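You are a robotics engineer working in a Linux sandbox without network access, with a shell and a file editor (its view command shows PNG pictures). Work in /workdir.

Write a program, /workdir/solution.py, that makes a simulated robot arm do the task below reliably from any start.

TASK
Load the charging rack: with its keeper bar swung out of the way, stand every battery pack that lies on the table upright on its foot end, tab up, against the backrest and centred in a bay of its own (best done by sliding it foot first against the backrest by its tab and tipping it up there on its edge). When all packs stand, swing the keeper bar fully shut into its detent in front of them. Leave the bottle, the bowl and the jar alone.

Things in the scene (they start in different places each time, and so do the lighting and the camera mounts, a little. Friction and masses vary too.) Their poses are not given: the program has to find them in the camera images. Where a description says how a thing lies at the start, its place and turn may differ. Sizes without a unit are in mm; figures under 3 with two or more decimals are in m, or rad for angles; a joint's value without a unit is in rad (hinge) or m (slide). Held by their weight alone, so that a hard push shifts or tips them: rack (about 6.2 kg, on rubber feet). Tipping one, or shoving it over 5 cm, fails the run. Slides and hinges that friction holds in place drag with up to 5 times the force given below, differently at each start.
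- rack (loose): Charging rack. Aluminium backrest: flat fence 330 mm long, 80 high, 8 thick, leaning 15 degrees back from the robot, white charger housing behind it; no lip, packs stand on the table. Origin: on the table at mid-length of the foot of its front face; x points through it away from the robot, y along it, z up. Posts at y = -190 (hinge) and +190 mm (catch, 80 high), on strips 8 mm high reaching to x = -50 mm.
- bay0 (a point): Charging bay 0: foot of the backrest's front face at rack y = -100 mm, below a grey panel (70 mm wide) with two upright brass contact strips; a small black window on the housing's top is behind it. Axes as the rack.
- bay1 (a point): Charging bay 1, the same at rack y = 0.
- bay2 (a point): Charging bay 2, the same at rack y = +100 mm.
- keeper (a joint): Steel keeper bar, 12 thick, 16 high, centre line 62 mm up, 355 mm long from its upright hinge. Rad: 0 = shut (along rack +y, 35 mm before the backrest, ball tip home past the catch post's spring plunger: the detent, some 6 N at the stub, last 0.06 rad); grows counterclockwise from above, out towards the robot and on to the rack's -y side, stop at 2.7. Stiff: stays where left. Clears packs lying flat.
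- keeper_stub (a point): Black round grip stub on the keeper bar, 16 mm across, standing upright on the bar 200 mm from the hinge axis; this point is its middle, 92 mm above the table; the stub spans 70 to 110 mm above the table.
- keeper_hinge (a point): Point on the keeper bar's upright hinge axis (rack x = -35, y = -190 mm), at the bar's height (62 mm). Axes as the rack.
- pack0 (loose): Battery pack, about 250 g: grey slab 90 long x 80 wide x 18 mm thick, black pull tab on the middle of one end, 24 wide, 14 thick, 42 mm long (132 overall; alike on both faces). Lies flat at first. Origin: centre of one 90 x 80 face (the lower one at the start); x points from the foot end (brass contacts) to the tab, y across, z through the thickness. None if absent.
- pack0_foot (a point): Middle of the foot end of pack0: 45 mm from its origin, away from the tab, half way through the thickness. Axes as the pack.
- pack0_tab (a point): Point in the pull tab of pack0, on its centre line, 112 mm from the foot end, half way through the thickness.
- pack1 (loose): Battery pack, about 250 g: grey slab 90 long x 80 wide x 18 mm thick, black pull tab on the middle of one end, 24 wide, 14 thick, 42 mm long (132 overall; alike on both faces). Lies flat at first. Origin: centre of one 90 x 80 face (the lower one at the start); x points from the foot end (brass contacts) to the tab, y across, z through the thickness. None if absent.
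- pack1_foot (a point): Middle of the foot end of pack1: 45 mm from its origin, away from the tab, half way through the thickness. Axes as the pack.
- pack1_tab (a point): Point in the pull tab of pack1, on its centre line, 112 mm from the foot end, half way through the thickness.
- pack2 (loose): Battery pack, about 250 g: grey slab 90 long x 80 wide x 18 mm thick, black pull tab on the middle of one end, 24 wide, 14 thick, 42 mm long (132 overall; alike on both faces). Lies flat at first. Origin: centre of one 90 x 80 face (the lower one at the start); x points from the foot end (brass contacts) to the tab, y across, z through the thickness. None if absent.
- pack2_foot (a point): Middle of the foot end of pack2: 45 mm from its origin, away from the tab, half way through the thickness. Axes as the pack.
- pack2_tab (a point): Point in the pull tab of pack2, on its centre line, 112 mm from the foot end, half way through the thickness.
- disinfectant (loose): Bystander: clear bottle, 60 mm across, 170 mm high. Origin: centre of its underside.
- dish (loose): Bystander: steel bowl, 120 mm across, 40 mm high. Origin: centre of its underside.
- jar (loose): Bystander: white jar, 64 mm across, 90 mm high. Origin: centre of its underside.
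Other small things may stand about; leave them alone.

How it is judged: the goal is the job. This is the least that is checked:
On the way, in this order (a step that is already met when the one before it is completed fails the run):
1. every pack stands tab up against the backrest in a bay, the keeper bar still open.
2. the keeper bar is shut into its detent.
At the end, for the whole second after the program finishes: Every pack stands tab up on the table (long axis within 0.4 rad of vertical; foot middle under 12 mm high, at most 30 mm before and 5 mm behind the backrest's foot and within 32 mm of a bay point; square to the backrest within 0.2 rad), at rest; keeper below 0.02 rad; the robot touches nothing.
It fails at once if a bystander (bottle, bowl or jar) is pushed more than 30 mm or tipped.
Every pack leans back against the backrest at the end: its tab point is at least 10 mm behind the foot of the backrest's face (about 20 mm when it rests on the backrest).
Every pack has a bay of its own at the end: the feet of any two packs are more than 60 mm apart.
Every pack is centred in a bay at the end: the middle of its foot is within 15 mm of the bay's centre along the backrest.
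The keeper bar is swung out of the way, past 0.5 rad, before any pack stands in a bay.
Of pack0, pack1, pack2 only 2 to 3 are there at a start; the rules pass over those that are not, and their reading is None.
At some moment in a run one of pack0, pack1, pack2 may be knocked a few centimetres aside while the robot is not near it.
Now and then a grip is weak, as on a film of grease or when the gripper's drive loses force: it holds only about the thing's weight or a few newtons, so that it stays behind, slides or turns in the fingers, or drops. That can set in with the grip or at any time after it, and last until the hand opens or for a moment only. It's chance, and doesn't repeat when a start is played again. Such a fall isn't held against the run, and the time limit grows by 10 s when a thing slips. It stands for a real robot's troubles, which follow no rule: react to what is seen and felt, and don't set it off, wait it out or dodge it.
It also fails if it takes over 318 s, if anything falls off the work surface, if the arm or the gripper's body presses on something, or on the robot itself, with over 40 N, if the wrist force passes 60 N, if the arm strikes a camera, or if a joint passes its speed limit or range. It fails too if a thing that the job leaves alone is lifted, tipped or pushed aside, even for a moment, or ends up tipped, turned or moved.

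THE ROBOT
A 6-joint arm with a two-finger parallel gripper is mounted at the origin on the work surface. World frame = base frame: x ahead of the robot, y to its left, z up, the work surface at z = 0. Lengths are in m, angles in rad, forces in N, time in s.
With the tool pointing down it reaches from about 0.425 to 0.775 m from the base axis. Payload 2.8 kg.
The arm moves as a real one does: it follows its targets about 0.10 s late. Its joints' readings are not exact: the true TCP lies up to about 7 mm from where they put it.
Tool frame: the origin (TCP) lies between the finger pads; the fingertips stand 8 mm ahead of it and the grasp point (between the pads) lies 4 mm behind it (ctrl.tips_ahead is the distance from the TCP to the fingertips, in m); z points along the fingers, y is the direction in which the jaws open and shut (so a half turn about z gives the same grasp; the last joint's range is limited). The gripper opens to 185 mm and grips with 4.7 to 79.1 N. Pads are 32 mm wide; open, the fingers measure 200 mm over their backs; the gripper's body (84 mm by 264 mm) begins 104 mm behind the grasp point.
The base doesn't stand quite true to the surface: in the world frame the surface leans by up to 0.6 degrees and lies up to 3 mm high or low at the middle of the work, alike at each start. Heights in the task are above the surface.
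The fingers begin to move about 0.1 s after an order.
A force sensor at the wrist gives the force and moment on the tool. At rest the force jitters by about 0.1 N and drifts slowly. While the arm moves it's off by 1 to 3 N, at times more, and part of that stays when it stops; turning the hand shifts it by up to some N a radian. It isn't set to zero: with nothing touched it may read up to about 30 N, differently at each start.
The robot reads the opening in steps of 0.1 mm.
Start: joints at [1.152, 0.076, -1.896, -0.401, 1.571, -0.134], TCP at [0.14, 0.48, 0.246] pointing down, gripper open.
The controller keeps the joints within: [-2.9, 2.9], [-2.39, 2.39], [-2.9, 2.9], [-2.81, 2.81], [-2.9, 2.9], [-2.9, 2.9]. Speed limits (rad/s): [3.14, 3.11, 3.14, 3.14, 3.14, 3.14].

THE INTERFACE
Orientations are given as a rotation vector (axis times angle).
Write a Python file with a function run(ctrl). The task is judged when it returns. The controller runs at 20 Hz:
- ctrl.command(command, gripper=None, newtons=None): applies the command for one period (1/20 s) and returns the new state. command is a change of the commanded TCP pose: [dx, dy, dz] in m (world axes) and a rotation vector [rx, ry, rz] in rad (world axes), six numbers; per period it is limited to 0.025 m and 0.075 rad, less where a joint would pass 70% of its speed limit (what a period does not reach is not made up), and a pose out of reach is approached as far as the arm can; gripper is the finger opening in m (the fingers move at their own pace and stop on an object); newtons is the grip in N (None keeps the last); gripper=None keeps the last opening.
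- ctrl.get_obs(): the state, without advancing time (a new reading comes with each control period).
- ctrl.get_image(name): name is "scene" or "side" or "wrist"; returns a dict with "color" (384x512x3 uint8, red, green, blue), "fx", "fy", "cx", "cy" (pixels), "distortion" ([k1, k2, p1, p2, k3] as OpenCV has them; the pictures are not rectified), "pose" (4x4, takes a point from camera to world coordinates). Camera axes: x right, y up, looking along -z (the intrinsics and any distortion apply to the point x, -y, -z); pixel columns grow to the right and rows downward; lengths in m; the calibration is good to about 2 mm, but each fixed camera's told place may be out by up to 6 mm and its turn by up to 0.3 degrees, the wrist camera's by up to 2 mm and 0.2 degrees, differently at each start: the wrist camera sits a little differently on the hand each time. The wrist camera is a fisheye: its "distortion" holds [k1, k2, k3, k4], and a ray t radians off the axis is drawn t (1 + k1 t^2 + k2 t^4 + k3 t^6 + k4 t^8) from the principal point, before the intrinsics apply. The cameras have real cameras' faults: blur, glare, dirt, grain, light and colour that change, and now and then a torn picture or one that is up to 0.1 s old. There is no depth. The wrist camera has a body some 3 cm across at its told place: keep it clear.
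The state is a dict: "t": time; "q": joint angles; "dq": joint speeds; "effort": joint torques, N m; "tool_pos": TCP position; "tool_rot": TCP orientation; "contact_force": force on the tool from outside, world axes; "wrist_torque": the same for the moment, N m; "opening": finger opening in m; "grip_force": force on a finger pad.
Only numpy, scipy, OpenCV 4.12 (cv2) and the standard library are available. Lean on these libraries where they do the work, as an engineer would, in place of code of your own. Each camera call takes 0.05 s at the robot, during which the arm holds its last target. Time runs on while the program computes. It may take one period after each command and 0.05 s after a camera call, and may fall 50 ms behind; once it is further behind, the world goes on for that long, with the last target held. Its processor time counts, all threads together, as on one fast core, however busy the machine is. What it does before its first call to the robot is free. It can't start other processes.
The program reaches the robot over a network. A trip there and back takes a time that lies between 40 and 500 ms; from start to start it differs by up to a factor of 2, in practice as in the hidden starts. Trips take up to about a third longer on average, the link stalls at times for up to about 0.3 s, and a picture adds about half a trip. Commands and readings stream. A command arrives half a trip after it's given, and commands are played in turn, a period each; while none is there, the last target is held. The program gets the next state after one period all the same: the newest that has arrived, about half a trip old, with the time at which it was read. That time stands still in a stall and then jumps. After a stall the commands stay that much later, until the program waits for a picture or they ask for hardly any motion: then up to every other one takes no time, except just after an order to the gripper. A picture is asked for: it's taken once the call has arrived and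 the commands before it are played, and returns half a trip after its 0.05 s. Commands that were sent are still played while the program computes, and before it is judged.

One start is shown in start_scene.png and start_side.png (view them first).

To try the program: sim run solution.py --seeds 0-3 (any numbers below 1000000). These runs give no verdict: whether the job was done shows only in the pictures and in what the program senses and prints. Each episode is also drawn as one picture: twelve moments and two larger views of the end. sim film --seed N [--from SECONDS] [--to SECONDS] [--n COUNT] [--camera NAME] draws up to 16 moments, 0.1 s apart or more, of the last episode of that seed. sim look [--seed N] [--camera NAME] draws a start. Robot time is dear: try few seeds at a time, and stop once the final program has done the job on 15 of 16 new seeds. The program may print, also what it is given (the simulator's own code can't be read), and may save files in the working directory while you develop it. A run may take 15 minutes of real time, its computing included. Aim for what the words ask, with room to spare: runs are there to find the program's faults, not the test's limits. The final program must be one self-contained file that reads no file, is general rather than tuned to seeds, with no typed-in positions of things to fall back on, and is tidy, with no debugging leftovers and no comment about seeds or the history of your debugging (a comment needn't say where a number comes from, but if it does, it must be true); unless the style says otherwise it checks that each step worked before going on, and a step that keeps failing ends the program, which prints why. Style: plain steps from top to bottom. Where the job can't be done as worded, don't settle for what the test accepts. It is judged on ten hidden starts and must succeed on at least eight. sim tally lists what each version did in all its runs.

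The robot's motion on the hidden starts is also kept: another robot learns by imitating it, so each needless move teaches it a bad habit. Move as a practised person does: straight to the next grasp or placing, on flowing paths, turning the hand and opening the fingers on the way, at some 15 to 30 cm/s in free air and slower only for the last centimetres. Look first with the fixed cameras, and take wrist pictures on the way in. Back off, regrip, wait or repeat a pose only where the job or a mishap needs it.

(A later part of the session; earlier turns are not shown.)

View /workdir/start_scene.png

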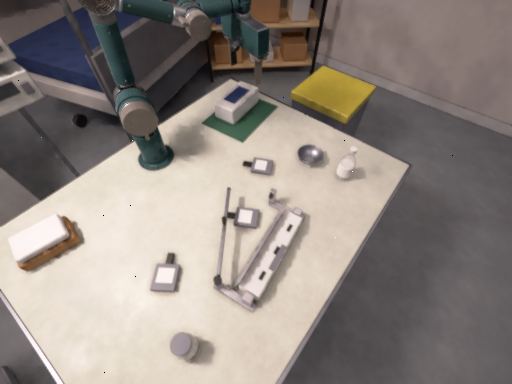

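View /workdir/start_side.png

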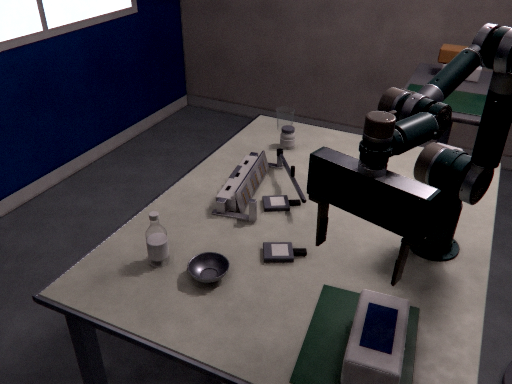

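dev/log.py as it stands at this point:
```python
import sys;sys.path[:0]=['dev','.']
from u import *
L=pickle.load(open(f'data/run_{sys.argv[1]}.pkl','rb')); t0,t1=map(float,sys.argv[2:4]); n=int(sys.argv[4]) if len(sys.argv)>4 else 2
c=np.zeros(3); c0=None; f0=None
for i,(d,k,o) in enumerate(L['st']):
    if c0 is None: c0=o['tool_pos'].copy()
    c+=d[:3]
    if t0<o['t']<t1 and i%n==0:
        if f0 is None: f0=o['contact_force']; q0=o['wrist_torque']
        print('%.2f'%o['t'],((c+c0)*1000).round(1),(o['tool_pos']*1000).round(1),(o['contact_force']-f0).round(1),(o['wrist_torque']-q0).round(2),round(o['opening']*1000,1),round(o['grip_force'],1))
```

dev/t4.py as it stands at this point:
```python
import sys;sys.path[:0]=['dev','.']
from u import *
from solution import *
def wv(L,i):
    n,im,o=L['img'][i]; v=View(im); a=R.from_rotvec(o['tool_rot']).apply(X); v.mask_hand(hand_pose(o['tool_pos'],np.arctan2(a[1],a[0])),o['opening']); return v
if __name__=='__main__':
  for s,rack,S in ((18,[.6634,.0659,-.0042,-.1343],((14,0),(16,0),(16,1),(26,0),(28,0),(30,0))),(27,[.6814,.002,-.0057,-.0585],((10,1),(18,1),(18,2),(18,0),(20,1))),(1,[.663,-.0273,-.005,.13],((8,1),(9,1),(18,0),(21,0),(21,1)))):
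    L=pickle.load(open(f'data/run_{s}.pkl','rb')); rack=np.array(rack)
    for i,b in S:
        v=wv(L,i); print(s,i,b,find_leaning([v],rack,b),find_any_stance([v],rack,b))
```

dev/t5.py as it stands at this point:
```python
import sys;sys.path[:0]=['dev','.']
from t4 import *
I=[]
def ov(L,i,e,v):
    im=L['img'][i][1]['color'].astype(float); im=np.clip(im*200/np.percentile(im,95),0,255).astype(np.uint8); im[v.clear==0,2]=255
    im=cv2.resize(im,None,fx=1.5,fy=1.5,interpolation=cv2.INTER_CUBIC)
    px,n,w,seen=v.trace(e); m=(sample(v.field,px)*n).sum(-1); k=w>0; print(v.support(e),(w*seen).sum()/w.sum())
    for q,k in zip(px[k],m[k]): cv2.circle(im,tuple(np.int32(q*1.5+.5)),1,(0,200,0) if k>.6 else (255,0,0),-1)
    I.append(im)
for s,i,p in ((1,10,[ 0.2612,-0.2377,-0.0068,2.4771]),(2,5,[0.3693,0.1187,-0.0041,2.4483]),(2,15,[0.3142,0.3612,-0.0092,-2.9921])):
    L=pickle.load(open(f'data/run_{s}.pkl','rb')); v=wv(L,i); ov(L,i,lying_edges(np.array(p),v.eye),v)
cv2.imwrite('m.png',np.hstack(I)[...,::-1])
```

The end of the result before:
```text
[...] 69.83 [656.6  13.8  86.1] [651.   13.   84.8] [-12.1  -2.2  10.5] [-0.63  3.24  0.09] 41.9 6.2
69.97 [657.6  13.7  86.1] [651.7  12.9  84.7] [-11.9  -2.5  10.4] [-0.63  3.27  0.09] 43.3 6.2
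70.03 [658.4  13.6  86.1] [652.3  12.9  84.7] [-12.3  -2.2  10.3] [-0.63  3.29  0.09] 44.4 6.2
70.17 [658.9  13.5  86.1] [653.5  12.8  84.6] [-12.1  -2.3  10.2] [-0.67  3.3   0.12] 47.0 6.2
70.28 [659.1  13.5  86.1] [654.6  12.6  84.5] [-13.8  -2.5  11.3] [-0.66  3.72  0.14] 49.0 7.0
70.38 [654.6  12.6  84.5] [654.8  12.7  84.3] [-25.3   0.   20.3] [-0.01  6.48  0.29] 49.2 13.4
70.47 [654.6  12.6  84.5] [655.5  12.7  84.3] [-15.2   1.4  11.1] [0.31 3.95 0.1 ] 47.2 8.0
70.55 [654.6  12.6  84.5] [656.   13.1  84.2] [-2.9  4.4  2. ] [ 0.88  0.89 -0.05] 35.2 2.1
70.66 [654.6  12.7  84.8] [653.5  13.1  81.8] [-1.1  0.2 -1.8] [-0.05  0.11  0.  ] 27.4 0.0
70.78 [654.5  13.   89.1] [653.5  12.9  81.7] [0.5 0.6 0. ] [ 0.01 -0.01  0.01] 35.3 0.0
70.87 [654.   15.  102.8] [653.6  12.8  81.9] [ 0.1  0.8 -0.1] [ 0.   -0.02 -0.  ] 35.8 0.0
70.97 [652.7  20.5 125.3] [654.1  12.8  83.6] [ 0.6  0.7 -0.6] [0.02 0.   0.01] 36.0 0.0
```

```bash
cd /workdir && python3 dev/log.py 0 35 37 1 | cut -c1-120; echo; python3 dev/log.py 0 40 41.8 2| cut -c1-120; echo;  python3 dev/log.py 4 57.2 58.8 2| cut -c1-120; echo; python3 dev/log.py 4 62.2 63.6 2| cut -c1-120
```

```bash
cd /workdir && cat > dev/t5.py <<'E'
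import sys;sys.path[:0]=['dev','.']
from t4 import *
for s,rack in ((2,[.6658,-.0815,-.006,-.1295]),(1,[.6632,-.027,-.005,.128]),(18,[.663,.0655,-.004,-.133]),(27,[.6813,.0019,-.0057,-.0575])):
    L=pickle.load(open(f'data/run_{s}.pkl','rb')); rack=np.array(rack)
    for i,(n,im,o) in enumerate(L['img']):
        if n=='wrist' and o['tool_pos'][2]<0.03:
            v=wv(L,i)
            for lw in (0.002,0.0005):
              for d in ([0,0,0,0],[.003,.002,.001,0.003],[-.003,-.002,-.001,-.003]):
                r,q=locate_rack(v,rack+d,0.006,[.003,.003,lw,.003]); print(s,i,lw,((r-rack)*1000).round(1),round(q,2),end=' | ')
              print()
E
python3 dev/t5.py
```

```text
35.02 [552.1  50.1  85.8] [483.7  21.4  84.1] [0. 0. 0.] [0. 0. 0.] 15.7 12.1
35.06 [562.5  52.7  85.8] [489.6  25.9  84. ] [ 0.2 -0.4 -0.6] [ 0.06 -0.04 -0.02] 15.9 12.1
35.12 [572.8  54.8  85.8] [500.1  33.1  83.7] [ 0.1 -0.4 -1.3] [ 0.29 -0.07  0.01] 15.9 12.1
35.16 [582.6  56.2  85.8] [507.9  37.9  83.6] [ 0.6  0.  -2.2] [ 0.47 -0.14 -0.01] 15.9 12.0
35.20 [591.5  57.2  85.8] [515.9  42.3  83.4] [-0.3  1.5 -3. ] [ 0.63 -0.14 -0.01] 15.9 12.0
35.27 [599.4  57.7  85.8] [529.1  48.5  83.1] [-0.1  0.7 -4.8] [ 0.72 -0.34 -0.01] 15.9 12.0
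35.33 [606.1  57.9  85.8] [541.   53.   82.8] [ 0.4  1.1 -5.9] [ 0.88 -0.46 -0.02] 15.9 12.0
35.37 [611.7  57.9  85.8] [549.6  55.8  82.6] [ 1.   2.2 -6.9] [ 1.12 -0.56 -0.02] 15.9 12.0
35.41 [616.3  57.8  85.8] [558.1  58.1  82.4] [ 0.6  1.7 -9.3] [ 1.08 -0.69 -0.04] 15.9 12.0
35.46 [620.1  57.6  85.8] [568.3  60.4  82.2] [ 0.7  0.8 -9.3] [ 1.15 -0.86 -0.03] 15.9 12.0
35.52 [623.2  57.4  85.8] [581.   62.5  81.9] [  1.8   2.4 -10.6] [ 1.39 -1.06 -0.03] 15.9 12.0
35.57 [625.7  57.1  85.8] [588.2  63.3  81.8] [  2.6   1.2 -12. ] [ 1.3  -1.18 -0.03] 15.9 12.0
35.62 [627.7  56.9  85.8] [595.9  63.9  81.6] [  2.3   2.3 -12.7] [ 1.32 -1.35 -0.03] 15.9 12.0
35.66 [629.4  56.7  85.8] [601.5  64.1  81.5] [  2.7   1.8 -13. ] [ 1.28 -1.42 -0.02] 15.9 12.0
35.72 [630.9  56.6  85.8] [608.   64.2  81.4] [  2.3   2.8 -13.7] [ 1.47 -1.51 -0.02] 15.7 12.0
35.77 [632.1  56.4  85.8] [612.5  64.1  81.3] [  2.7   1.6 -14.6] [ 1.21 -1.56 -0.04] 15.7 12.0
35.82 [633.1  56.3  85.8] [616.1  64.   81.2] [  2.5   1.  -15. ] [ 1.12 -1.61 -0.02] 15.7 12.0
35.86 [634.1  56.1  85.8] [618.5  64.   81.1] [  2.3   1.  -15. ] [ 1.07 -1.65 -0.01] 15.7 12.0
35.91 [634.8  56.   85.8] [621.   64.   81.1] [  2.7  -0.5 -15.1] [ 0.9  -1.7  -0.01] 15.7 12.0
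35.97 [635.4  55.9  85.8] [623.3  63.9  81. ] [  2.6  -1.4 -15.2] [ 0.58 -1.71 -0.01] 15.7 12.0
36.02 [635.7  55.9  85.8] [624.9  63.8  80.9] [  2.4  -2.7 -15.3] [ 0.34 -1.73 -0.  ] 15.7 12.0
36.07 [635.9  55.9  85.8] [626.3  63.8  80.9] [  2.6  -3.3 -15.7] [ 0.08 -1.73 -0.  ] 15.7 11.9
36.12 [636.   55.8  85.8] [627.4  63.7  80.9] [  2.2  -4.8 -15.9] [-0.19 -1.72  0.01] 15.7 11.9
36.17 [636.   55.8  85.8] [628.6  63.7  80.8] [  2.3  -5.2 -15.9] [-0.31 -1.74 -0.  ] 15.7 11.9
36.23 [636.   55.8  85.8] [629.4  63.6  80.8] [  2.4  -5.3 -16.5] [-0.35 -1.73 -0.01] 15.7 11.9
36.27 [636.   55.8  85.8] [630.1  63.6  80.8] [  2.1  -5.4 -16.4] [-0.37 -1.71 -0.  ] 15.7 11.9
36.32 [636.   55.8  85.8] [630.5  63.5  80.8] [  2.1  -5.6 -16.4] [-0.4  -1.72 -0.01] 15.7 11.9
36.37 [636.   55.8  85.8] [630.8  63.5  80.8] [  1.8  -5.9 -16.5] [-0.43 -1.71 -0.01] 15.7 11.9
36.42 [636.   55.8  85.8] [631.   63.5  80.8] [  1.7  -5.7 -16.5] [-0.45 -1.7  -0.  ] 15.7 11.9
36.47 [636.   55.8  85.8] [631.   63.5  80.8] [  1.8  -5.7 -16.5] [-0.46 -1.71  0.01] 15.7 11.9
36.51 [636.   55.8  85.8] [631.1  63.5  80.8] [  1.8  -5.8 -16.5] [-0.44 -1.72 -0.01] 15.7 11.9
36.58 [636.   55.8  85.8] [631.1  63.5  80.8] [  1.8  -5.7 -16.5] [-0.44 -1.74  0.01] 15.7 11.9
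36.62 [636.   55.8  85.8] [631.1  63.5  80.8] [  1.8  -5.7 -16.5] [-0.44 -1.74  0.01] 15.7 11.9
36.67 [636.   55.8  85.8] [631.1  63.5  80.8] [  1.8  -5.7 -16.5] [-0.43 -1.74  0.  ] 15.7 11.9
36.73 [636.   55.8  85.8] [631.1  63.4  80.8] [ -0.1  -9.2 -11.3] [-1.43 -1.56 -0.03] 16.0 1.6
36.77 [636.   55.8  85.8] [631.7  61.9  81.4] [  2.2 -11.7  -7. ] [-1.89 -1.97 -0.02] 19.8 0.0
36.81 [636.   55.8  85.8] [632.7  60.9  82.2] [  2.9 -11.9  -5.3] [-1.89 -2.05 -0.03] 26.0 0.0
36.87 [636.   55.8  85.9] [634.   59.7  83.3] [  2.9 -11.9  -6. ] [-1.9  -2.06 -0.02] 31.6 0.0
36.92 [636.   55.8  86.7] [634.8  58.8  83.9] [  3.2 -11.8  -6.3] [-1.89 -2.04 -0.03] 33.2 0.0
36.97 [636.   55.8  88.6] [635.2  58.   84.2] [  2.7 -11.9  -6.4] [-1.89 -2.02 -0.04] 33.7 0.0

40.10 [629.6  61.5  88.6] [629.8  61.6  89.2] [0. 0. 0.] [0. 0. 0.] 15.9 12.0
40.19 [629.9  61.4  88.6] [629.8  61.6  89.2] [ 0.1  0.  -0.4] [ 0.05 -0.05  0.02] 15.9 12.0
40.29 [631.5  61.3  88.6] [629.8  61.6  89.2] [-0.1  0.1 -0.5] [ 0.05 -0.04  0.02] 15.9 12.0
40.41 [634.5  61.   88.6] [629.8  61.6  89.1] [-1.2  0.2  3.5] [ 0.05  0.19 -0.01] 15.9 12.0
40.49 [638.   60.6  88.6] [630.1  61.6  88.9] [-1.2 -0.2  9.8] [-0.01  0.18  0.04] 15.9 12.0
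40.60 [640.6  60.2  88.6] [632.9  61.4  88.9] [-1.4 -1.7  6.1] [-0.45  0.24  0.01] 15.9 12.0
40.71 [642.6  59.9  88.6] [635.8  61.1  88.7] [-11.9  -3.9  13. ] [-0.79  2.76 -0.02] 15.9 12.2
40.79 [644.   59.7  88.6] [638.4  60.8  88.7] [-7.7 -4.6  9.5] [-1.05  1.74 -0.02] 15.9 12.1
40.90 [644.5  59.6  88.6] [641.   60.5  88.6] [-5.  -6.   7.8] [-1.36  1.07 -0.03] 15.9 12.1
41.00 [644.6  59.6  88.6] [642.7  60.3  88.6] [-3.5 -7.   6.3] [-1.57  0.68 -0.03] 15.9 12.1
41.11 [644.6  59.6  88.6] [643.6  60.2  88.6] [-2.5 -7.3  5.5] [-1.68  0.45 -0.04] 15.9 12.1
41.21 [644.6  59.6  88.6] [643.8  60.1  88.6] [-1.8 -7.5  5. ] [-1.67  0.33 -0.03] 15.9 12.1
41.30 [644.6  59.6  88.6] [643.9  60.1  88.6] [-1.5 -7.5  4.8] [-1.69  0.27 -0.02] 15.9 12.1
41.40 [644.6  59.6  88.6] [643.8  60.1  88.6] [-1.5 -7.6  4.9] [-1.69  0.26 -0.02] 15.9 12.1
41.51 [644.6  59.6  88.6] [643.9  60.1  88.6] [-1.5 -7.4  4.8] [-1.7   0.25 -0.01] 15.9 12.1
41.59 [644.6  59.6  88.6] [643.5  60.6  88.2] [-0.6 -1.1 -1.1] [-0.06 -0.16 -0.  ] 20.0 0.0
41.69 [644.6  59.6  88.8] [642.9  60.9  87.2] [-1.1 -0.  -1.5] [ 0.01 -0.15 -0.01] 31.7 0.0
41.79 [644.6  59.6  91.5] [643.5  61.1  87.7] [-0.9 -0.4 -1.2] [-0.04 -0.17 -0.  ] 33.7 0.0

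57.31 [596.3 -20.9  85.9] [520.5 -36.5  84.4] [0. 0. 0.] [0. 0. 0.] 15.9 12.2
57.41 [605.8 -20.9  85.9] [540.8 -29.3  83.9] [ 1.8  0.6 -3.6] [ 0.18 -0.14 -0.01] 15.9 12.1
57.51 [612.1 -21.2  85.9] [560.9 -24.4  83.4] [ 2.9  1.3 -4.9] [ 0.28 -0.34 -0.02] 15.9 12.1
57.61 [616.4 -21.6  85.9] [578.7 -21.8  82.9] [ 3.5  1.2 -7.5] [ 0.31 -0.56 -0.01] 15.9 12.1
57.71 [619.3 -21.9  85.9] [592.4 -20.9  82.5] [ 5.2  1.1 -8.7] [ 0.37 -0.71 -0.01] 15.9 12.1
57.81 [621.5 -22.1  85.9] [601.8 -20.9  82.3] [ 5.9  0.8 -9.5] [ 0.32 -0.8   0.01] 15.9 12.1
57.91 [623.  -22.3  85.9] [608.1 -21.1  82.1] [  6.2   0.5 -10. ] [ 0.43 -0.87  0.04] 15.7 12.1
58.02 [623.8 -22.4  85.9] [612.5 -21.4  82. ] [  6.    1.6 -10.3] [ 0.53 -0.91  0.03] 15.7 12.0
58.08 [624.  -22.4  85.9] [614.  -21.5  81.7] [-7.7  0.5  0.7] [ 0.43  2.27 -0.01] 15.9 12.0
58.20 [624.  -22.4  85.9] [616.4 -21.8  81.7] [-2.7  2.5 -4.9] [ 0.83  1.03 -0.04] 15.7 12.0
58.31 [624.  -22.4  85.9] [618.3 -22.   81.7] [ 0.5  1.  -7.2] [ 0.54  0.37 -0.01] 15.7 12.0
58.40 [624.  -22.4  85.9] [619.1 -22.1  81.7] [ 1.6  1.2 -8.3] [ 0.55  0.07 -0.01] 15.7 12.0
58.50 [624.  -22.4  85.9] [619.4 -22.1  81.7] [ 1.8  1.2 -8.2] [ 0.54  0.05 -0.01] 15.7 12.0
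58.62 [624.  -22.4  85.9] [619.5 -22.1  81.7] [ 2.5  1.1 -8.8] [ 0.52 -0.11  0.  ] 15.7 12.0
58.67 [624.  -22.4  85.9] [619.5 -22.1  81.7] [ 2.4  1.1 -8.8] [ 0.56 -0.1  -0.01] 15.7 12.0

62.26 [618.6 -22.6  82.5] [618.8 -21.6  83.2] [0. 0. 0.] [0. 0. 0.] 15.9 12.0
62.34 [619.1 -22.7  82.5] [618.8 -21.7  83.2] [-0.3  1.1  0.6] [ 0.22  0.07 -0.01] 15.9 12.0
62.47 [620.4 -22.8  82.5] [618.8 -21.7  83.2] [-0.4  2.5  0.8] [ 0.59  0.09 -0.01] 15.9 12.0
62.54 [622.4 -23.   82.5] [618.8 -21.7  83.1] [-1.3  3.2  3. ] [ 0.75  0.27 -0.01] 15.9 12.0
62.66 [624.4 -23.3  82.5] [618.8 -21.7  82.9] [-3.5  3.3 12.9] [0.78 0.77 0.01] 15.9 12.1
62.73 [625.8 -23.4  82.5] [619.5 -21.8  82.9] [-4.9  3.8 10.5] [ 0.85  1.11 -0.02] 15.9 12.1
62.87 [626.4 -23.5  82.5] [622.6 -22.2  82.9] [-1.2  3.6  6.7] [ 0.91  0.28 -0.01] 15.9 12.1
62.97 [626.4 -23.5  82.5] [624.6 -22.4  82.8] [-0.3  3.6  5.5] [ 0.95  0.08 -0.02] 15.9 12.1
63.07 [626.4 -23.5  82.5] [625.  -22.5  82.6] [-14.2   4.6  16.7] [ 1.2   3.44 -0.06] 16.0 12.3
63.16 [626.4 -23.5  82.5] [625.  -22.5  82.6] [-15.2   4.7  17. ] [ 1.18  3.64 -0.05] 16.0 12.3
63.24 [626.4 -23.5  82.5] [625.  -22.5  82.6] [-15.1   4.7  16.9] [ 1.15  3.64 -0.04] 16.0 12.3
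63.37 [626.4 -23.5  82.5] [625.  -22.5  82.6] [-15.2   4.7  16.9] [ 1.14  3.63 -0.04] 16.0 12.3
63.46 [626.4 -23.5  82.5] [625.  -22.5  82.6] [-15.1   4.7  17. ] [ 1.15  3.63 -0.05] 16.0 12.3
63.57 [626.4 -23.5  82.5] [624.9 -22.7  82.3] [ 1.2 -3.  -2.8] [-0.62 -0.42 -0.05] 17.3 0.0
```

```text
2 7 0.002 [-2.1 -0.6 -5.6  0.9] 0.7 | 2 7 0.002 [-2.1 -0.7 -5.6  1.5] 0.7 | 2 7 0.002 [-2.1 -0.6 -5.8  0.4] 0.7 | 
2 7 0.0005 [-0.7 -0.7 -0.2 -1.5] 0.78 | 2 7 0.0005 [-0.2 -0.8  1.2 -0.3] 0.8 | 2 7 0.0005 [-1.5 -0.4 -2.1 -5.3] 0.74 | 
2 12 0.002 [ 0.5 -0.2  1.4  1.3] 0.39 | 2 12 0.002 [ 0.4 -0.2  1.4  3. ] 0.39 | 2 12 0.002 [ 0.7 -0.2  1.3  0.1] 0.39 | 
2 12 0.0005 [ 0.5 -0.3  0.7  2.3] 0.39 | 2 12 0.0005 [ 0.4 -0.3  1.2  3.2] 0.39 | 2 12 0.0005 [ 0.8 -0.2 -0.2  0.2] 0.38 | 
2 17 0.002 [-0.7 -1.1  0.7 -0.7] 0.3 | 2 17 0.002 [-0.6 -1.2  1.3  2.2] 0.3 | 2 17 0.002 [-0.9 -1.1  0.5 -3.3] 0.3 | 
2 17 0.0005 [-0.7 -1.1  0.2 -1.5] 0.3 | 2 17 0.0005 [-0.6 -1.2  1.1  1.7] 0.3 | 2 17 0.0005 [-0.8 -1.1 -0.7 -5. ] 0.3 | 
1 7 0.002 [-0.1 -0.5  0.1  0.7] 0.41 | 1 7 0.002 [-0.2 -0.5  0.2  1.8] 0.41 | 1 7 0.002 [-0.1 -0.4  0.1 -0.9] 0.41 | 
1 7 0.0005 [-0.1 -0.5  0.   0.6] 0.41 | 1 7 0.0005 [-0.3 -0.5  0.7  2. ] 0.42 | 1 7 0.0005 [ 0.  -0.4 -0.6 -1. ] 0.4 | 
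1 12 0.002 [0.1 0.3 1.2 2.2] 0.3 | 1 12 0.002 [-0.1  0.3  1.1  4.9] 0.3 | 1 12 0.002 [ 0.5  0.5  1.  -0.5] 0.27 | 
1 12 0.0005 [0.3 0.3 0.4 2.6] 0.28 | 1 12 0.0005 [-0.1  0.2  1.   4.7] 0.3 | 1 12 0.0005 [ 0.8  0.4 -0.7 -1.6] 0.26 | 
18 7 0.002 [-0.4 -1.2  0.6  0.6] 0.71 | 18 7 0.002 [-0.4 -1.2  0.6  1.2] 0.71 | 18 7 0.002 [-0.4 -1.1  0.5  0. ] 0.71 | 
18 7 0.0005 [-0.4 -1.2  0.3  0.6] 0.7 | 18 7 0.0005 [-0.4 -1.2  0.8  1.5] 0.71 | 18 7 0.0005 [-0.4 -1.1 -0.2 -0.1] 0.7 | 
18 12 0.002 [-0.  -0.5  0.7  0.6] 0.25 | 18 12 0.002 [-0.3 -0.5  0.9  3.1] 0.26 | 18 12 0.002 [ 0.4 -0.5  0.4 -1.9] 0.25 | 
18 12 0.0005 [ 0.2 -0.5  0.1  0.4] 0.25 | 18 12 0.0005 [-0.3 -0.5  1.   3. ] 0.27 | 18 12 0.0005 [ 0.8 -0.5 -0.8 -3. ] 0.23 | 
27 7 0.002 [ 0.2  0.1  0.4 -0.8] 0.78 | 27 7 0.002 [ 0.2  0.1  0.4 -0.5] 0.78 | 27 7 0.002 [ 0.2  0.1  0.5 -1.7] 0.78 | 
27 7 0.0005 [ 0.2  0.1  0.3 -1. ] 0.78 | 27 7 0.0005 [ 0.2  0.1  0.7 -0.7] 0.79 | 27 7 0.0005 [ 0.2  0.2 -0.1 -1.5] 0.78 | 
27 12 0.002 [ 0.2  0.1  0.3 -0.9] 0.78 | 27 12 0.002 [ 0.2  0.1  0.4 -0.5] 0.78 | 27 12 0.002 [ 0.2  0.1  0.3 -1.5] 0.78 | 
27 12 0.0005 [ 0.2  0.1  0.2 -0.9] 0.78 | 27 12 0.0005 [ 0.2  0.1  0.6 -0.4] 0.78 | 27 12 0.0005 [ 0.2  0.1 -0.2 -1.4] 0.77 | 
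27 18 0.002 [ 0.2 -0.4  0.5  0.9] 0.44 | 27 18 0.002 [ 0.2 -0.4  0.7  1.4] 0.44 | 27 18 0.002 [ 0.2 -0.4  0.3 -0. ] 0.44 | 
27 18 0.0005 [ 0.3 -0.4  0.2  0.9] 0.44 | 27 18 0.0005 [ 0.1 -0.5  0.9  1.6] 0.44 | 27 18 0.0005 [ 0.3 -0.4 -0.6 -0.6] 0.43 | 
27 23 0.002 [0.2 0.7 0.7 1.6] 0.33 | 27 23 0.002 [0.2 0.7 0.6 3. ] 0.33 | 27 23 0.002 [0.3 0.8 0.8 0.2] 0.32 | 
27 23 0.0005 [0.3 0.7 0.3 1.7] 0.33 | 27 23 0.0005 [0.1 0.7 0.9 2.8] 0.33 | 27 23 0.0005 [ 0.4  0.7 -0.3  0.4] 0.33 | 
27 27 0.002 [0.2 0.7 0.8 2.3] 0.34 | 27 27 0.002 [0.1 0.7 0.8 3.1] 0.34 | 27 27 0.002 [0.3 0.8 0.8 0.1] 0.34 | 
27 27 0.0005 [0.2 0.7 0.3 2.6] 0.34 | 27 27 0.0005 [0.1 0.7 0.9 3. ] 0.34 | 27 27 0.0005 [ 0.4  0.7 -0.2  0.9] 0.34 |
```

```bash
cd /workdir && python3 dev/log.py 27 12.9 16.2 2 | cut -c1-120; echo; python3 dev/log.py 27 22.2 24 2 | cut -c1-120; echo;  python3 dev/log.py 27 42.6 46.6 2| cut -c1-120; sim film --seed 27 --from 14.6 --to 16.2 --n 16 --camera wrist
```

```text
13.14 [413.8  75.    4.8] [413.9  75.1   5.3] [0. 0. 0.] [0. 0. 0.] 23.9 15.9
13.24 [415.8  73.9   5.6] [413.9  75.1   5.3] [0.  0.  0.1] [0.02 0.02 0.03] 23.9 15.9
13.28 [423.1  69.7   7.2] [413.9  75.1   5.3] [-0.   0.1  0. ] [0.01 0.03 0.02] 23.9 15.9
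13.44 [436.8  61.9   8.5] [413.8  75.1   5.2] [1.7 0.1 4.4] [ 0.11 -0.48 -0.02] 23.9 15.9
13.54 [453.7  52.4   8.9] [413.7  75.1   4.8] [-2.3  1.2  9.7] [ 0.17  0.37 -0.13] 23.9 16.0
13.63 [471.2  42.7   9. ] [414.9  73.9   4. ] [-10.6   4.4  11.1] [ 0.8   2.34 -0.11] 23.9 16.0
13.74 [488.7  33.4   9.1] [426.3  67.7   4.7] [-0.6  0.7 -2.9] [0.32 0.23 0.03] 23.9 16.0
13.85 [505.4  25.2   9.1] [445.   57.9   6.2] [ 0.6 -0.4 -3.7] [0.25 0.13 0.05] 23.9 16.0
13.94 [519.5  19.3   9.2] [462.4  49.    8.1] [ 0.7 -0.  -2.7] [0.24 0.08 0.05] 23.9 16.0
14.03 [530.1  15.6   9.2] [477.4  41.1   8.6] [ 1.3 -0.8 -3. ] [0.21 0.09 0.05] 23.9 16.0
14.14 [537.7  13.4   9.2] [497.3  31.1   8.5] [ 2.  -1.2 -2.5] [0.19 0.05 0.05] 23.9 16.0
14.23 [543.6  11.8   9.2] [511.4  24.8   8.6] [ 2.8 -0.2 -4.1] [ 0.18 -0.01  0.07] 23.9 16.0
14.34 [547.6  10.8   9.2] [524.5  20.    8.6] [ 2.7 -0.4 -2.4] [ 0.18 -0.01  0.05] 23.9 16.0
14.40 [549.3  10.4   9.2] [529.8  18.3   8.6] [ 2.1 -0.6 -2.8] [ 0.19 -0.01  0.05] 23.9 16.0
14.53 [549.6  10.3   9.2] [538.7  15.6   8.5] [ 1.7 -0.1 -3.2] [0.23 0.07 0.07] 23.9 16.0
14.62 [549.6  10.3   9.2] [544.3  13.6   9. ] [ 2.6 -0.2 -3.2] [0.21 0.04 0.05] 23.9 16.0
14.74 [549.6  10.3   9.2] [548.4  11.9   9.4] [ 2.3  0.  -2.9] [0.21 0.02 0.05] 23.9 16.0
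15.15 [549.8  10.3   9.2] [549.5  10.5   9.5] [ 1.3 -0.1 -3.3] [0.22 0.07 0.05] 23.9 16.0
15.26 [551.4  10.2   9.4] [549.6  10.5   9.6] [ 1.5 -0.1 -2.8] [0.24 0.04 0.06] 23.9 9.0
15.37 [554.8  10.1   9.8] [549.8  10.5   9.7] [ 1.  -0.1 -2.5] [0.23 0.1  0.05] 23.9 9.0
15.44 [559.3   9.9  10.8] [550.3  10.4   9.7] [ 1.2 -0.1 -1.7] [ 0.22 -0.02  0.06] 23.9 9.0
15.55 [563.2   9.7  14.9] [552.9  10.2  10. ] [ 0.5  1.1 -1. ] [0.48 0.12 0.1 ] 23.9 9.0
15.66 [566.    9.6  23.6] [557.1   9.7  10.6] [ 0.7  1.  -0.4] [0.53 0.05 0.14] 23.9 9.0
15.76 [568.2   9.5  35.6] [559.9   9.5  11.3] [ 1.2  1.3 -0.9] [0.53 0.04 0.11] 23.9 9.0
15.82 [570.8   9.3  48.3] [561.3   9.2  12. ] [ 0.5  0.4 -2.5] [0.31 0.19 0.07] 23.9 9.5
15.95 [574.5   9.1  60.6] [564.3   8.8  21.4] [ 1.4 -0.3 -2. ] [ 0.17 -0.09  0.06] 9.0 0.0
16.05 [574.5   9.1  60.6] [567.5   8.5  34.3] [ 1.3 -0.3 -0.3] [ 0.23 -0.11  0.05] 1.0 0.0

22.25 [550.8   9.7  10.8] [550.7   9.7  11.2] [0. 0. 0.] [0. 0. 0.] 23.9 16.0
22.35 [551.5   9.7  10.8] [550.7   9.8  11.1] [ 0.1 -0.   0.1] [-0.02 -0.01 -0.  ] 23.9 16.0
22.44 [554.    9.8  10.8] [550.8   9.8  11.2] [-0.5  0.3  0.7] [0.06 0.02 0.01] 23.9 9.0
22.54 [558.1   9.9  11.1] [551.    9.8  11.3] [-0.5 -0.1  0.6] [-0.02  0.03  0.  ] 23.9 9.0
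22.65 [562.2  10.1  14.1] [552.1   9.8  11.1] [-1.1  0.1  1.3] [-0.08  0.1  -0.04] 23.9 9.0
22.75 [565.1  10.1  21.8] [555.1  10.   11.1] [-1.3  0.3  1.1] [-0.05  0.07 -0.02] 23.9 9.0
22.85 [567.3  10.   33.4] [559.1  10.2  11.8] [-0.3  0.2 -0.4] [-0.02  0.03 -0.01] 23.9 9.0
22.94 [569.8   9.9  46. ] [561.5  10.4  13.1] [ 0.  -0.1 -1.5] [-0.02 -0.02 -0.02] 23.9 9.0
23.05 [573.3   9.7  58.5] [564.2  10.4  21.1] [-0.7  0.2 -0.1] [-0.01  0.05 -0.  ] 23.9 9.0
23.16 [578.4   9.4  70.3] [566.1  10.3  30.2] [ 0.6  0.  -0.9] [-0.03 -0.07  0.02] 23.9 9.0
23.25 [585.3   9.   81.1] [568.   10.2  40.9] [ 0.4  0.2 -0.3] [-0.01 -0.09  0.01] 23.9 9.0
23.36 [593.6   8.5  91. ] [572.2  10.   55.4] [0.2 0.9 0.5] [-0.   -0.12  0.01] 23.9 9.0
23.45 [603.2   7.9  99.6] [576.7   9.7  66.7] [0.4 0.6 0.7] [-0.03 -0.1   0.02] 23.9 9.0
23.56 [613.8   7.3 106.9] [583.8   9.3  78.7] [-0.2  0.   0.5] [-0.02 -0.12  0.  ] 23.9 9.0
23.64 [625.3   6.6 112.6] [590.5   8.9  87.1] [0.4 0.4 0.2] [-0.02 -0.12 -0.01] 23.9 9.0
23.74 [637.6   5.9 116.6] [599.7   8.3  96.2] [ 0.1  0.1 -1. ] [-0.03 -0.12  0.01] 23.9 9.0
23.85 [650.2   5.2 118.7] [611.5   7.6 107. ] [0.1 0.8 0.2] [-0.01 -0.09  0.01] 23.9 9.0
23.89 [663.1   4.4 119.5] [616.4   7.3 110.6] [0.3 0.2 0.5] [-0.   -0.1   0.01] 23.9 9.0

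42.75 [ 535.3 -263.8   14.3] [ 535.5 -263.8   14.9] [0. 0. 0.] [0. 0. 0.] 23.7 16.0
42.83 [ 535.3 -263.8   15.4] [ 535.5 -263.8   14.9] [0.1 0.  0. ] [-0.   -0.02  0.  ] 23.7 16.0
42.96 [ 535.3 -263.8   21.6] [ 535.5 -263.8   14.9] [ 0.4  0.8 -0. ] [ 0.19 -0.15  0.07] 22.9 70.0
43.04 [ 535.3 -263.8   35.4] [ 535.5 -263.8   14.9] [ 0.5  0.7 -0. ] [ 0.17 -0.13  0.02] 22.8 69.9
43.16 [ 535.3 -263.8   54.3] [ 534.7 -263.3   15.3] [ 0.5 -0.2 -2.6] [-0.02 -0.06 -0.01] 22.8 69.9
43.26 [ 535.3 -263.8   74.3] [ 532.9 -262.2   20.5] [ 0.5 -0.2 -4.2] [ 0.04  0.06 -0.01] 22.8 69.9
43.33 [ 535.4 -262.7   93.2] [ 531.3 -261.1   29.4] [-0.5 -0.2 -4.2] [ 0.08  0.14 -0.  ] 22.8 69.9
43.42 [ 535.7 -256.5  106.7] [ 531.2 -261.1   44.5] [-0.4 -0.  -2.8] [0.06 0.11 0.01] 22.8 69.9
43.56 [ 536.5 -242.8  112.2] [ 532.4 -261.8   74.2] [ 0.6  0.5 -1.7] [0.04 0.06 0.  ] 22.8 69.9
43.66 [ 537.5 -223.9  112.4] [ 532.5 -261.7   93. ] [ 0.  -1.4 -1.3] [-0.1   0.12 -0.  ] 22.8 69.9
43.77 [ 538.6 -203.9  111.5] [ 533.8 -255.1  107.2] [-0.2 -0.2 -2.2] [-0.08  0.25 -0.01] 22.8 69.9
43.85 [ 539.7 -184.   110.6] [ 537.3 -244.   113.8] [ 1.4 -2.1  1. ] [-0.18 -0.04 -0.02] 22.8 69.9
43.94 [ 540.8 -164.1  109.6] [ 536.9 -224.5  112.3] [ 0.6 -0.8 -2. ] [0.04 0.12 0.01] 22.8 69.9
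44.06 [ 541.9 -144.1  108.7] [ 537.1 -199.3  109.4] [ 0.5 -0.  -2.6] [0.04 0.07 0.02] 22.8 69.9
44.16 [ 543.  -124.3  107.7] [ 538.3 -179.1  108.4] [ 0.6 -0.7 -3.5] [0.02 0.06 0.01] 22.8 69.9
44.26 [ 544.  -106.7  104.5] [ 539.5 -159.1  107.6] [ 0.7 -0.  -2.6] [-0.    0.06  0.01] 22.8 69.9
44.35 [544.6 -95.4  95.3] [ 540.4 -140.9  106.8] [ 1.6 -1.3 -1.7] [-0.01  0.05  0.02] 22.8 69.9
44.46 [544.8 -91.2  79.3] [ 541.7 -119.8  105.5] [ 2.1 -0.5 -2.6] [0.05 0.05 0.02] 22.8 69.9
44.56 [544.8 -90.7  59.7] [ 543.8 -103.7  103.8] [ 0.8  0.5 -1.6] [0.13 0.06 0.02] 22.8 69.9
44.66 [544.8 -90.7  40. ] [545.9 -94.   96. ] [ 1.9  0.4 -0.1] [0.12 0.01 0.03] 22.8 69.9
44.76 [544.8 -90.7  23.2] [545.9 -90.3  79.2] [ 1.9  0.3 -1.7] [0.05 0.03 0.04] 22.8 69.9
44.86 [544.8 -90.7  13.4] [545.3 -89.8  58.7] [ 2.3 -1.3 -2.7] [-0.02  0.05  0.02] 22.8 69.9
44.96 [544.8 -90.7  10.4] [544.7 -89.6  38.5] [ 1.2 -1.  -3.3] [-0.02  0.07  0.01] 22.8 69.9
45.05 [544.8 -90.7  10.2] [543.9 -89.4  23. ] [ 0.9 -1.1 -3.7] [-0.05  0.04  0.02] 22.8 69.9
45.15 [544.8 -90.7  10.2] [543.7 -89.4  13.7] [-26.5   3.   39.7] [0.97 6.26 0.12] 22.8 70.0
45.56 [544.9 -90.7  10.2] [545.6 -89.9  13.5] [-15.9   3.3  23.4] [1.12 3.91 0.17] 22.8 70.0
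45.64 [545.7 -90.7  10.3] [545.6 -89.9  13.5] [-16.    3.2  23.4] [1.12 3.9  0.17] 22.8 70.0
45.77 [548.2 -90.8  10.4] [545.6 -89.9  13.3] [ 2.8 -1.1  0.8] [-0.04 -0.46  0.07] 23.7 8.9
45.88 [552.3 -90.8  11. ] [545.5 -89.9  12.8] [ 0.7 -0.4  6.6] [0.17 0.01 0.15] 23.8 9.0
45.97 [556.4 -90.9  13.9] [545.4 -89.8  12.6] [ 0.8 -0.6  7.1] [ 0.09 -0.04  0.14] 23.8 9.0
46.08 [559.4 -91.   21.4] [546.6 -89.8  12.2] [-7.2  0.3 10.5] [0.21 2.02 0.09] 23.8 9.0
46.17 [561.7 -91.1  32.8] [549.3 -90.   12.2] [-3.  -0.3  4.6] [0.   1.12 0.03] 23.8 9.0
46.28 [558.9 -90.8  30.3] [553.5 -89.9  13.3] [ 1.7 -0.9 -1.9] [-0.03  0.06  0.05] 23.8 9.0
46.38 [551.2 -90.   12.5] [555.8 -89.8  17. ] [ 1.8 -0.6 -2.9] [-0.03  0.03  0.02] 23.8 9.0
46.46 [551.2 -90.   12.5] [558.1 -90.   25.5] [ 2.2 -0.9 -2.2] [-0.01 -0.04  0.04] 23.8 9.0
picture: /workdir/pics/part_4_27.png
```

View /workdir/pics/part_4_27.png

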